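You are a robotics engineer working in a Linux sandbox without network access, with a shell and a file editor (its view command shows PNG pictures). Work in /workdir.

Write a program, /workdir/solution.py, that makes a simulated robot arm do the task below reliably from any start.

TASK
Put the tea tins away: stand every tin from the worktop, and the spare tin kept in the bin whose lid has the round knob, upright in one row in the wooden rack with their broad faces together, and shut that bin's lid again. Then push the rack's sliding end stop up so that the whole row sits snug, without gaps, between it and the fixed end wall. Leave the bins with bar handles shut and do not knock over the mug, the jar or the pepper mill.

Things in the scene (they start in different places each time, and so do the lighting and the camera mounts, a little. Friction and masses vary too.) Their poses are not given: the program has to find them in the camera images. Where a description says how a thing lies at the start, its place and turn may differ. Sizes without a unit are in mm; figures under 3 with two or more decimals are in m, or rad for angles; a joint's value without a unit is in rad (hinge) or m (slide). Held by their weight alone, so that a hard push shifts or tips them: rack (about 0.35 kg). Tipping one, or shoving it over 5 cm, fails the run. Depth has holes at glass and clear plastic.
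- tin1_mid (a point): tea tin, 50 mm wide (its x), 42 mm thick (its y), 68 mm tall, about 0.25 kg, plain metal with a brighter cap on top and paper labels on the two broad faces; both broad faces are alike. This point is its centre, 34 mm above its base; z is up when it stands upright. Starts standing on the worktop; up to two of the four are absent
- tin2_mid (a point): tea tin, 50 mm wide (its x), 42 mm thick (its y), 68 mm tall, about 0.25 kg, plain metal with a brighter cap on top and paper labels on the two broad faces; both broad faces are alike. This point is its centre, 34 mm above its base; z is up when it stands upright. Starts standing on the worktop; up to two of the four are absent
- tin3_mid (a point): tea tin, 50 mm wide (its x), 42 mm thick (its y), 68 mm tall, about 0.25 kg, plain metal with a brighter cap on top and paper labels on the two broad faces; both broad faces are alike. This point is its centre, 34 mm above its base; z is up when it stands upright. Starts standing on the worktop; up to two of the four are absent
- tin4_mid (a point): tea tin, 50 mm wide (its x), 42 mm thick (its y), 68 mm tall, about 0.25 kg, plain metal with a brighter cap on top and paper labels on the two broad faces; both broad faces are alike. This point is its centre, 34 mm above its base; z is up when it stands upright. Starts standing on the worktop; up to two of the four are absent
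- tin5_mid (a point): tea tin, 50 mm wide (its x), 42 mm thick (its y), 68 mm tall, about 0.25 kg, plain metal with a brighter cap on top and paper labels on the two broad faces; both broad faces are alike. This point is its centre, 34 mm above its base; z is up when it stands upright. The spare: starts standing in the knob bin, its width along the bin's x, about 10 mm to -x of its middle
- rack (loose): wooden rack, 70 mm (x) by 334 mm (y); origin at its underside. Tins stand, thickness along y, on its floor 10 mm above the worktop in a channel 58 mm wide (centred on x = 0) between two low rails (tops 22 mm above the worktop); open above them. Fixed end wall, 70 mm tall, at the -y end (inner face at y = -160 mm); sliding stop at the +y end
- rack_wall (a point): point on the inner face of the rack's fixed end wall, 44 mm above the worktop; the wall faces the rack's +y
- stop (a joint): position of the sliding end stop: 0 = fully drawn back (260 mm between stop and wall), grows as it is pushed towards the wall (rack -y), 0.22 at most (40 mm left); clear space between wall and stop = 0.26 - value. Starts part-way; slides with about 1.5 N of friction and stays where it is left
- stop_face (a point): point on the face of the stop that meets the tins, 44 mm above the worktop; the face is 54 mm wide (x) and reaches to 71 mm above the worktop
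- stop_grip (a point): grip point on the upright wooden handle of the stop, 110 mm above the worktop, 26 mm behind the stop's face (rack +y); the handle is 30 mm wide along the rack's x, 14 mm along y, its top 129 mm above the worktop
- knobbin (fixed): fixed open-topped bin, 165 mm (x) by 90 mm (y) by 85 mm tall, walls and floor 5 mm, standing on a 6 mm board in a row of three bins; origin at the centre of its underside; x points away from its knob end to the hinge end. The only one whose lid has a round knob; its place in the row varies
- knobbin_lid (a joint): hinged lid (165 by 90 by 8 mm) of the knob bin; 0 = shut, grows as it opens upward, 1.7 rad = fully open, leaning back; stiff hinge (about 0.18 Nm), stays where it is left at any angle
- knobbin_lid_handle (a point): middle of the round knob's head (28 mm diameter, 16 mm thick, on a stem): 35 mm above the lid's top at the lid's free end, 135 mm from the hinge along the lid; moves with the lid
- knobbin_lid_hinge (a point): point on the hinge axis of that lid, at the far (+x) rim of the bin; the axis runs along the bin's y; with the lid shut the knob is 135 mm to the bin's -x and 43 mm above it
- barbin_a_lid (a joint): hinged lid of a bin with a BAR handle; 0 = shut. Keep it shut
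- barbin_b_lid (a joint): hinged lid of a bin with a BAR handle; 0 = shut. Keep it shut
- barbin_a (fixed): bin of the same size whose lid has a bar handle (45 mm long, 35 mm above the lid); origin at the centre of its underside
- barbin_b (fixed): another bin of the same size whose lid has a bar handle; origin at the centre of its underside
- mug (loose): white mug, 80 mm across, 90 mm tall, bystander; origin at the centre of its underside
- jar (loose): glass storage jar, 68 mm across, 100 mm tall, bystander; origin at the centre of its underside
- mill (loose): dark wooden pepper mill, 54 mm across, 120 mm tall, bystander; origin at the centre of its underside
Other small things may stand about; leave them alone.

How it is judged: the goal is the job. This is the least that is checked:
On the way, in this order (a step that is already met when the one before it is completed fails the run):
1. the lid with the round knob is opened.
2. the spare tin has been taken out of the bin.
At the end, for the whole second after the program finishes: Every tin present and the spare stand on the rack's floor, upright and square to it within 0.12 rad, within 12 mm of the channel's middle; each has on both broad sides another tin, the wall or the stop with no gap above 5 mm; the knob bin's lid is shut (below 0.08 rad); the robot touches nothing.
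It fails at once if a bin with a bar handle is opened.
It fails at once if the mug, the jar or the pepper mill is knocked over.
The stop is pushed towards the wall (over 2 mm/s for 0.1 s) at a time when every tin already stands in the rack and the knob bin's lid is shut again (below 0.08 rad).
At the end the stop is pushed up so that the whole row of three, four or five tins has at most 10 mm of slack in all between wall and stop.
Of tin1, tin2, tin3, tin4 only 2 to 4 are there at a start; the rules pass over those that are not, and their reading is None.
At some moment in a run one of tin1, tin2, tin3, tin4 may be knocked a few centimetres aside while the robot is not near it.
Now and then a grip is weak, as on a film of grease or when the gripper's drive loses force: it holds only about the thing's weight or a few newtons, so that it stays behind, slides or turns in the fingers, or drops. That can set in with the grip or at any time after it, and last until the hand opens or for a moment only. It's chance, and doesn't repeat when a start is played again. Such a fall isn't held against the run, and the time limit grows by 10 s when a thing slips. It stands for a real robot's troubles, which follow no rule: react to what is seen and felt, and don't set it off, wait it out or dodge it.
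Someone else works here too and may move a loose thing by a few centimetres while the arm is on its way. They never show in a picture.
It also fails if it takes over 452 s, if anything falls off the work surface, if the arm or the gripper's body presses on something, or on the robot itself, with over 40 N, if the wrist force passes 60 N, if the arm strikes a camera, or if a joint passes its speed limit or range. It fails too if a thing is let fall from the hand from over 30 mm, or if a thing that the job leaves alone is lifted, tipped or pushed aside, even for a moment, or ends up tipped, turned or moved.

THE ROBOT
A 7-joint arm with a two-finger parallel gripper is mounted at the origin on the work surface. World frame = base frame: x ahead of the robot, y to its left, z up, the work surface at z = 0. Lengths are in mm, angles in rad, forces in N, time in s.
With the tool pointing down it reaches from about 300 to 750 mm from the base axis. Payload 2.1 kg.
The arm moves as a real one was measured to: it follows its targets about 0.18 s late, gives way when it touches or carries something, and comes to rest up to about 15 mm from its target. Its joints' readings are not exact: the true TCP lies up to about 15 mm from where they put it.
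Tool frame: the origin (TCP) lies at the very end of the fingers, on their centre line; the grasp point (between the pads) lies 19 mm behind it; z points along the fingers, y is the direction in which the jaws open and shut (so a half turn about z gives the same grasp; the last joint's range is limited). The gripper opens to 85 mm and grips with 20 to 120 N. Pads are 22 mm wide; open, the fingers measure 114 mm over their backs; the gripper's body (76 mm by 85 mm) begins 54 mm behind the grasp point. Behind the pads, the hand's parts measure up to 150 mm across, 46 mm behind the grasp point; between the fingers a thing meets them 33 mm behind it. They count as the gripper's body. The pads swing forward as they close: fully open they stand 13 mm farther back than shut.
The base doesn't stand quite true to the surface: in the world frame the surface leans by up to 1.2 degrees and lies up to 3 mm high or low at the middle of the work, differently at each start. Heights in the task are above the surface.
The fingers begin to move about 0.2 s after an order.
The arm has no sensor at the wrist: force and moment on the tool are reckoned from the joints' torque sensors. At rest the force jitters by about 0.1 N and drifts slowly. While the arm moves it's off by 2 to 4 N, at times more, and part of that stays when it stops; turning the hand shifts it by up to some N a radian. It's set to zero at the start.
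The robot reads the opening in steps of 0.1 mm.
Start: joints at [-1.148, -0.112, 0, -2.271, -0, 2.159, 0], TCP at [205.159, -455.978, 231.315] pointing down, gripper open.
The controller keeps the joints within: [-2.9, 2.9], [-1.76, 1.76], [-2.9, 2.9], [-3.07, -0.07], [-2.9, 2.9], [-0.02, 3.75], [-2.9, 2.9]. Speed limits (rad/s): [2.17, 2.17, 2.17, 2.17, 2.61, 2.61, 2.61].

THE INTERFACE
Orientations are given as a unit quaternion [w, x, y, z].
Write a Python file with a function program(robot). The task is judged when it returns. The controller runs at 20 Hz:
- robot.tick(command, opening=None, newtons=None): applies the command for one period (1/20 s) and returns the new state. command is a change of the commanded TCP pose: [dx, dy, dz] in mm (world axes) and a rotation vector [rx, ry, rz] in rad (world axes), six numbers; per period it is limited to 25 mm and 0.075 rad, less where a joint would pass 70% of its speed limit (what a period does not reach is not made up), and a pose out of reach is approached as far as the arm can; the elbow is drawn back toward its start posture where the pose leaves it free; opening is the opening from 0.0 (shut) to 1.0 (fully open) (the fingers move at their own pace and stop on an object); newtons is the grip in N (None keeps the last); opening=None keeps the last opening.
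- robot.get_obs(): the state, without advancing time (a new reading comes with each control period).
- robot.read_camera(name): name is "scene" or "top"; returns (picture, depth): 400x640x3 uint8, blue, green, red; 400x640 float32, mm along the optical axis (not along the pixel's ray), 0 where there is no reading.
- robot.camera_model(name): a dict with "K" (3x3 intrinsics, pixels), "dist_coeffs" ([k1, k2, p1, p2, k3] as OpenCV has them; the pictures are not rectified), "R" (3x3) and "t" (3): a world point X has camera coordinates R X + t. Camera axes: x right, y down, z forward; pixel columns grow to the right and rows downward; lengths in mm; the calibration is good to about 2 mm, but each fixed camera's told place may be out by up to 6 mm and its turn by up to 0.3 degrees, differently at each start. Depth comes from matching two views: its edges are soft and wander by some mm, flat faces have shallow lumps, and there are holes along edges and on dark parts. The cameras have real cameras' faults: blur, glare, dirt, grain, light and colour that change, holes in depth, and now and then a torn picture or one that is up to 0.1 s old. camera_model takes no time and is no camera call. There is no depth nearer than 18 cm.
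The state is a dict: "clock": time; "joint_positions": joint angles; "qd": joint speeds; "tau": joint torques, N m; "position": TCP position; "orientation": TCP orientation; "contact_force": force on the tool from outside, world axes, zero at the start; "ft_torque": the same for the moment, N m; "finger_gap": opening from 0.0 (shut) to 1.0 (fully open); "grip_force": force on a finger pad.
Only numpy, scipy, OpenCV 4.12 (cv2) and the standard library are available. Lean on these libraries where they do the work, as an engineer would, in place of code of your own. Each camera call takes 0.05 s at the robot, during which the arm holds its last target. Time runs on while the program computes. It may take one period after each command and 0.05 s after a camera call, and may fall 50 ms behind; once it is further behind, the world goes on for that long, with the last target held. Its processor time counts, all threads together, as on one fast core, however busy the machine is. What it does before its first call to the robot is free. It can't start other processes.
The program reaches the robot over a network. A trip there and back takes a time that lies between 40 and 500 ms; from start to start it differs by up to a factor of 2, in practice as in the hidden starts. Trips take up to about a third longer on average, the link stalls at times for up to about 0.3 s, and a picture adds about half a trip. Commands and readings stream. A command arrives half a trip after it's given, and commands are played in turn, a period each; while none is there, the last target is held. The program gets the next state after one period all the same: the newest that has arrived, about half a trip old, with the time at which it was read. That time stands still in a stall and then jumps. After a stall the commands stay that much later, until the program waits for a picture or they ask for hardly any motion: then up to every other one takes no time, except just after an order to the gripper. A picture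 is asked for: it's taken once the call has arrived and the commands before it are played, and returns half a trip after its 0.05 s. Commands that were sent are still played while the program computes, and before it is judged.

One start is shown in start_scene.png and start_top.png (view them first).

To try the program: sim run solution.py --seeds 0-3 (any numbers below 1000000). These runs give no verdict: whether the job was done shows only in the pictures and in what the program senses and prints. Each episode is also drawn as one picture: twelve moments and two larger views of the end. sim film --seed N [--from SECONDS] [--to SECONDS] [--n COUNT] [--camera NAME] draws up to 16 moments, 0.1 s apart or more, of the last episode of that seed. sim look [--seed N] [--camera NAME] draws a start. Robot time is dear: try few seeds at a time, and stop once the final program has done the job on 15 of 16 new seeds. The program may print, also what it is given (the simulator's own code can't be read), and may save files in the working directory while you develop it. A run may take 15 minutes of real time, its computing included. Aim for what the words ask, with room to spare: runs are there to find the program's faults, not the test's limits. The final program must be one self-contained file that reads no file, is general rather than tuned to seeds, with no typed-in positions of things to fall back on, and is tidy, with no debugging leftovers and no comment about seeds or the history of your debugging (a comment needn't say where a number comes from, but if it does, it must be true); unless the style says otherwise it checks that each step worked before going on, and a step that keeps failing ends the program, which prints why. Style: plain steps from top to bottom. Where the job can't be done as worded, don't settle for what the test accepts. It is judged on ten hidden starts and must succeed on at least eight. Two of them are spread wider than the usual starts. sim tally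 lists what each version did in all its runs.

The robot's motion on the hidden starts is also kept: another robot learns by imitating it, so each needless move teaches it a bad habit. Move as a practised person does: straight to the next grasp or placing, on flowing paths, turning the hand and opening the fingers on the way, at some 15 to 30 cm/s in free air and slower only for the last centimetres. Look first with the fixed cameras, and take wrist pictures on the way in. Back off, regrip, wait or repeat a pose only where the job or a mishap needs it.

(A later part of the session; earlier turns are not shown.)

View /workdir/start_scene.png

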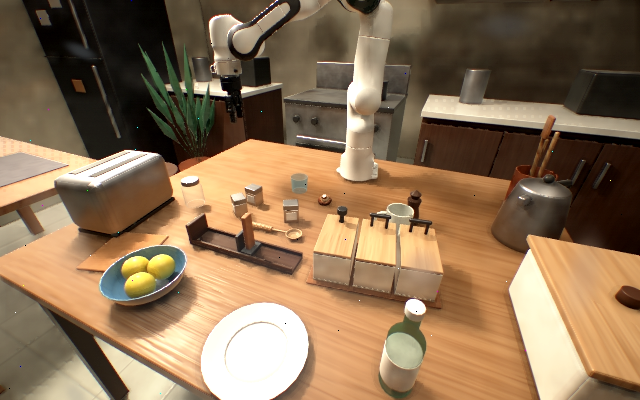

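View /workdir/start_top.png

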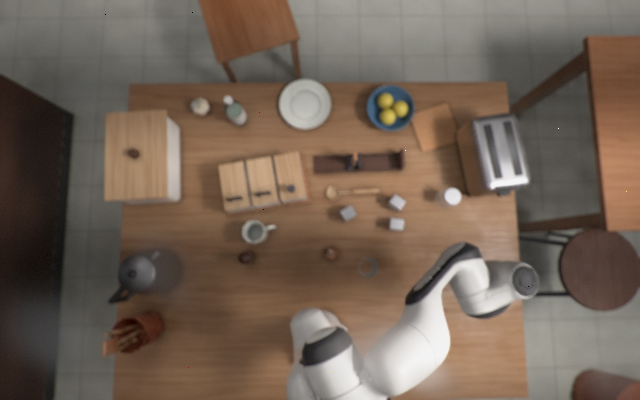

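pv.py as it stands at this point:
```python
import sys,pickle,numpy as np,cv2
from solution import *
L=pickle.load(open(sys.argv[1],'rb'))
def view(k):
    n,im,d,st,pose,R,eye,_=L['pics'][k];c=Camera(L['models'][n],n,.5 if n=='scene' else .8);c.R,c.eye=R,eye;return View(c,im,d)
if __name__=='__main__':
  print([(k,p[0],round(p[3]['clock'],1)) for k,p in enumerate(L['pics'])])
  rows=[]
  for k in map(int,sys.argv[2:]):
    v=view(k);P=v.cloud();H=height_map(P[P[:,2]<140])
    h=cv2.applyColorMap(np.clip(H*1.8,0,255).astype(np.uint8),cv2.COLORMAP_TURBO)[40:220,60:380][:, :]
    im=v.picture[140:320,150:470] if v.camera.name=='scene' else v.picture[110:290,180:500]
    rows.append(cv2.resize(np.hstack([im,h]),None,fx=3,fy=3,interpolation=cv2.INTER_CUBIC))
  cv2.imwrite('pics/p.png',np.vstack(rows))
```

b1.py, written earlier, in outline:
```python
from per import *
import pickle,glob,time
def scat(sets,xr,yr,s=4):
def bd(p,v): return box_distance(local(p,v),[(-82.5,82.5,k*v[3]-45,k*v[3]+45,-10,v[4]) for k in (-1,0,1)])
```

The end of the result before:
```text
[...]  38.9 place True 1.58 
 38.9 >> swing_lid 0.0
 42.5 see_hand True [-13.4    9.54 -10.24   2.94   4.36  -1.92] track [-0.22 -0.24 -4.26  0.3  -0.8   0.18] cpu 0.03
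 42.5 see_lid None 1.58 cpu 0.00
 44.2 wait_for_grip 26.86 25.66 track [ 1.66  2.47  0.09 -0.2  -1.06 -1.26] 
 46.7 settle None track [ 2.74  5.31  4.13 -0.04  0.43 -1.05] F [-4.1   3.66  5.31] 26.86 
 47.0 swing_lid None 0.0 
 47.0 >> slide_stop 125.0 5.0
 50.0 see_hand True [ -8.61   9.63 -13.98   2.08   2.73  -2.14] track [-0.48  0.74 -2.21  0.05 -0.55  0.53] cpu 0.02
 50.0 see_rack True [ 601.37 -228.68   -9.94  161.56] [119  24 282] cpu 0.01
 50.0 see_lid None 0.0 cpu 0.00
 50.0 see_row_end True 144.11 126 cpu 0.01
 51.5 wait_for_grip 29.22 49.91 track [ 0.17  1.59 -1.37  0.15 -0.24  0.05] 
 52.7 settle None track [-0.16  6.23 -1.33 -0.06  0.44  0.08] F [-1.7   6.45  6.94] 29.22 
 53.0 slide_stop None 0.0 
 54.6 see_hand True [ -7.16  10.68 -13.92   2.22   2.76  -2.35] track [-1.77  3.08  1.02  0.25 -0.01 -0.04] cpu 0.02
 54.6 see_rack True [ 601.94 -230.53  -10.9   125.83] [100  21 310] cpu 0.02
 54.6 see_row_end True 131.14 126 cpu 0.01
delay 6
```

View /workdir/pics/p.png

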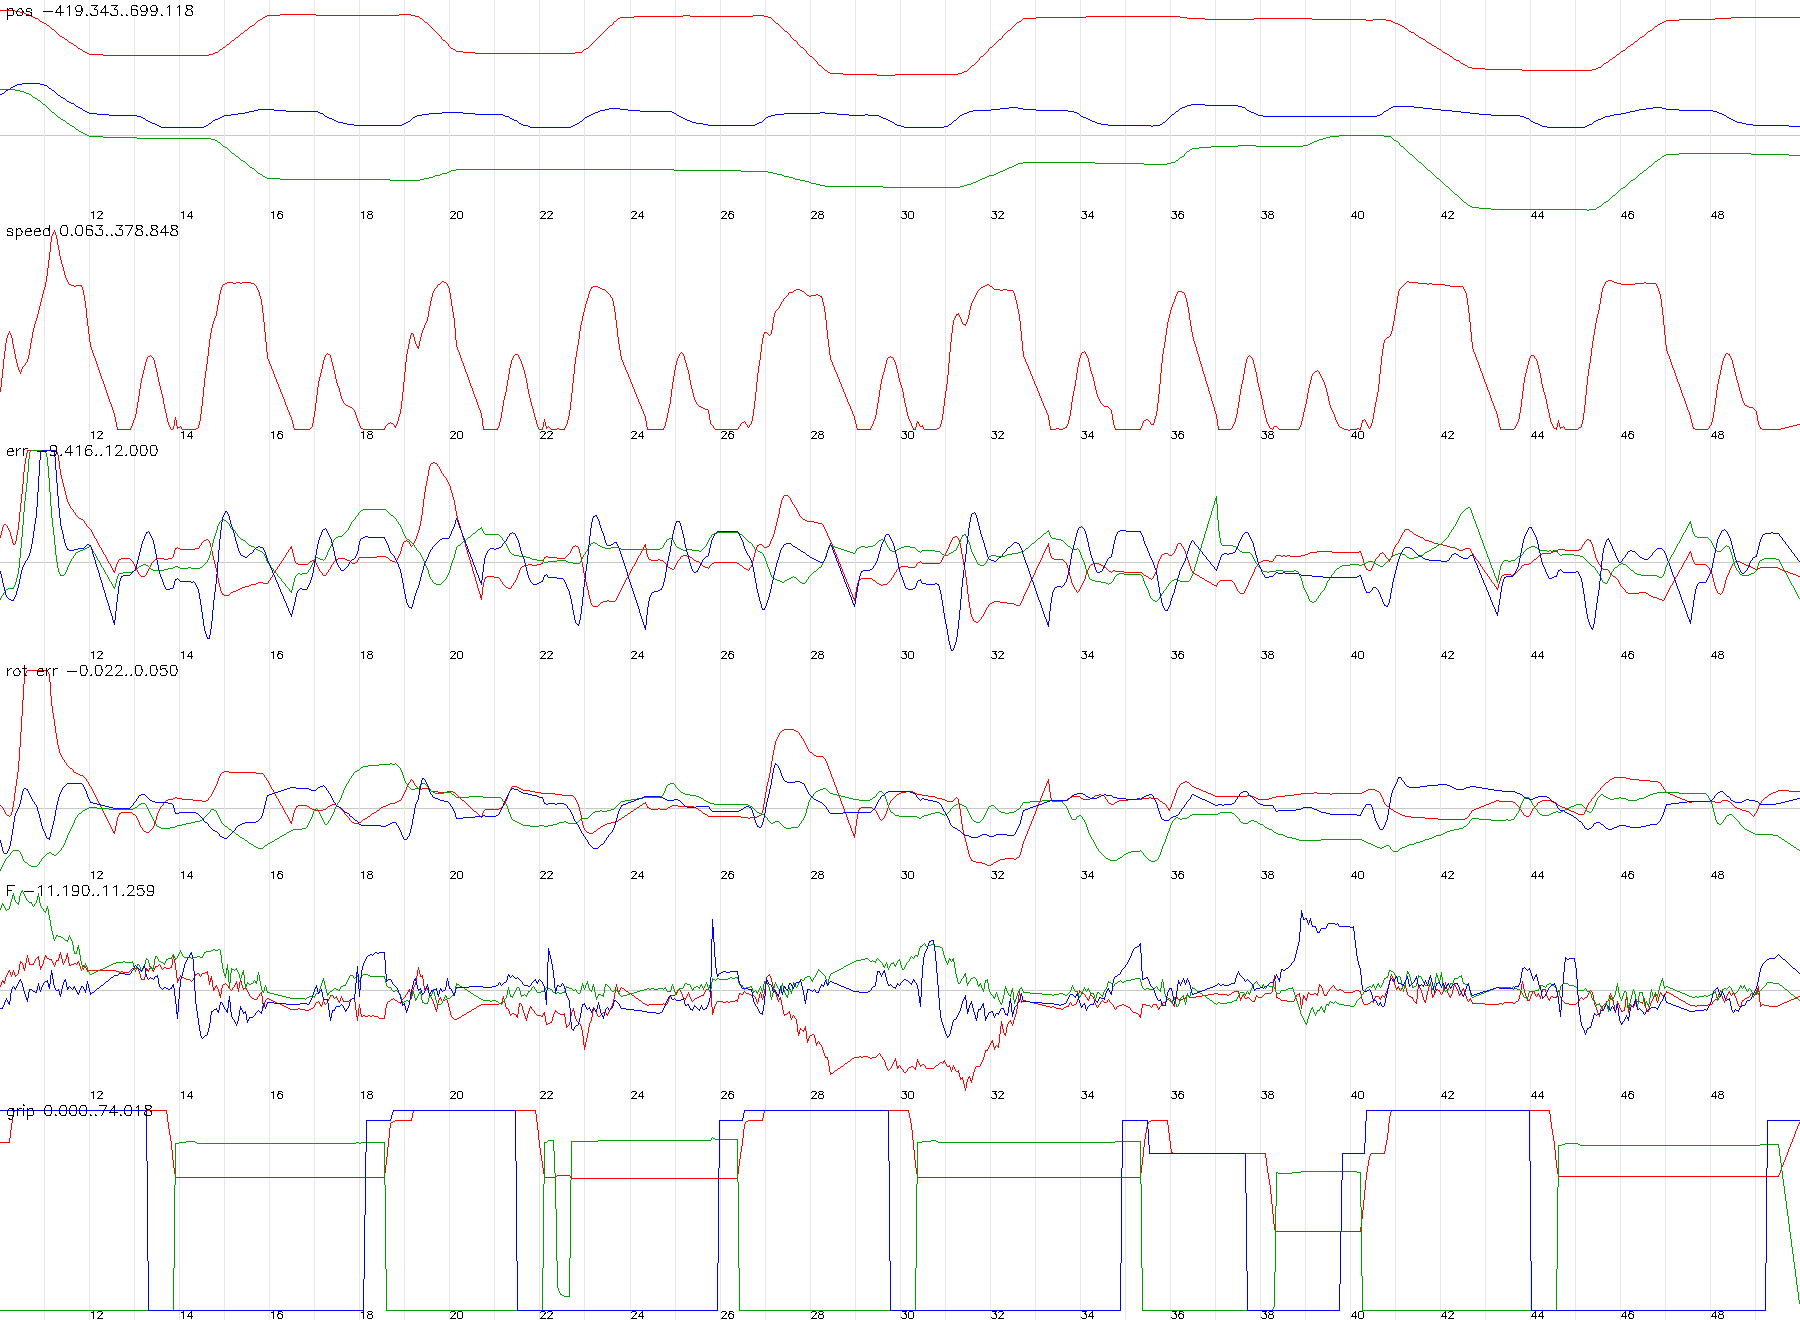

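```bash
cd /workdir; cat > pc.py <<'E'
import sys;a=sys.argv;from pv import *
from b1 import scat
print([(k,p[0],round(p[3]['clock'],1)) for k,p in enumerate(L['pics'])])
ims=[]
for k,r in eval(a[2]):
    P=to_local(view(k).cloud(),r);P[:,1]+=160
    ims.append(scat([(P[abs(P[:,0])<20][:,1:],(0,0,255)),(P[(P[:,0]>22)&(P[:,0]<40)][:,1:],(255,100,0))],(-30,340),(0,135),4))
cv2.imwrite('pics/p.png',cv2.erode(np.vstack(ims),np.ones((2,2))))
E
python3 pc.py d/r_24495183.pkl "[(5,(601.3,-228,-.098)),(-2,(601.3,-228,-.098)),(-1,(601.9,-230.5,-.109))]"
```

View /workdir/pics/p.png

View /workdir/pics/film_26_2.png

```text
[(0, 'scene', 0.5), (1, 'top', 1.0), (2, 'scene', 5.4), (3, 'scene', 13.2), (4, 'scene', 17.5), (5, 'scene', 21.6), (6, 'scene', 25.3), (7, 'top', 27.9), (8, 'scene', 31.5), (9, 'scene', 36.9), (10, 'scene', 42.5), (11, 'scene', 50.0), (12, 'scene', 54.6)]
```

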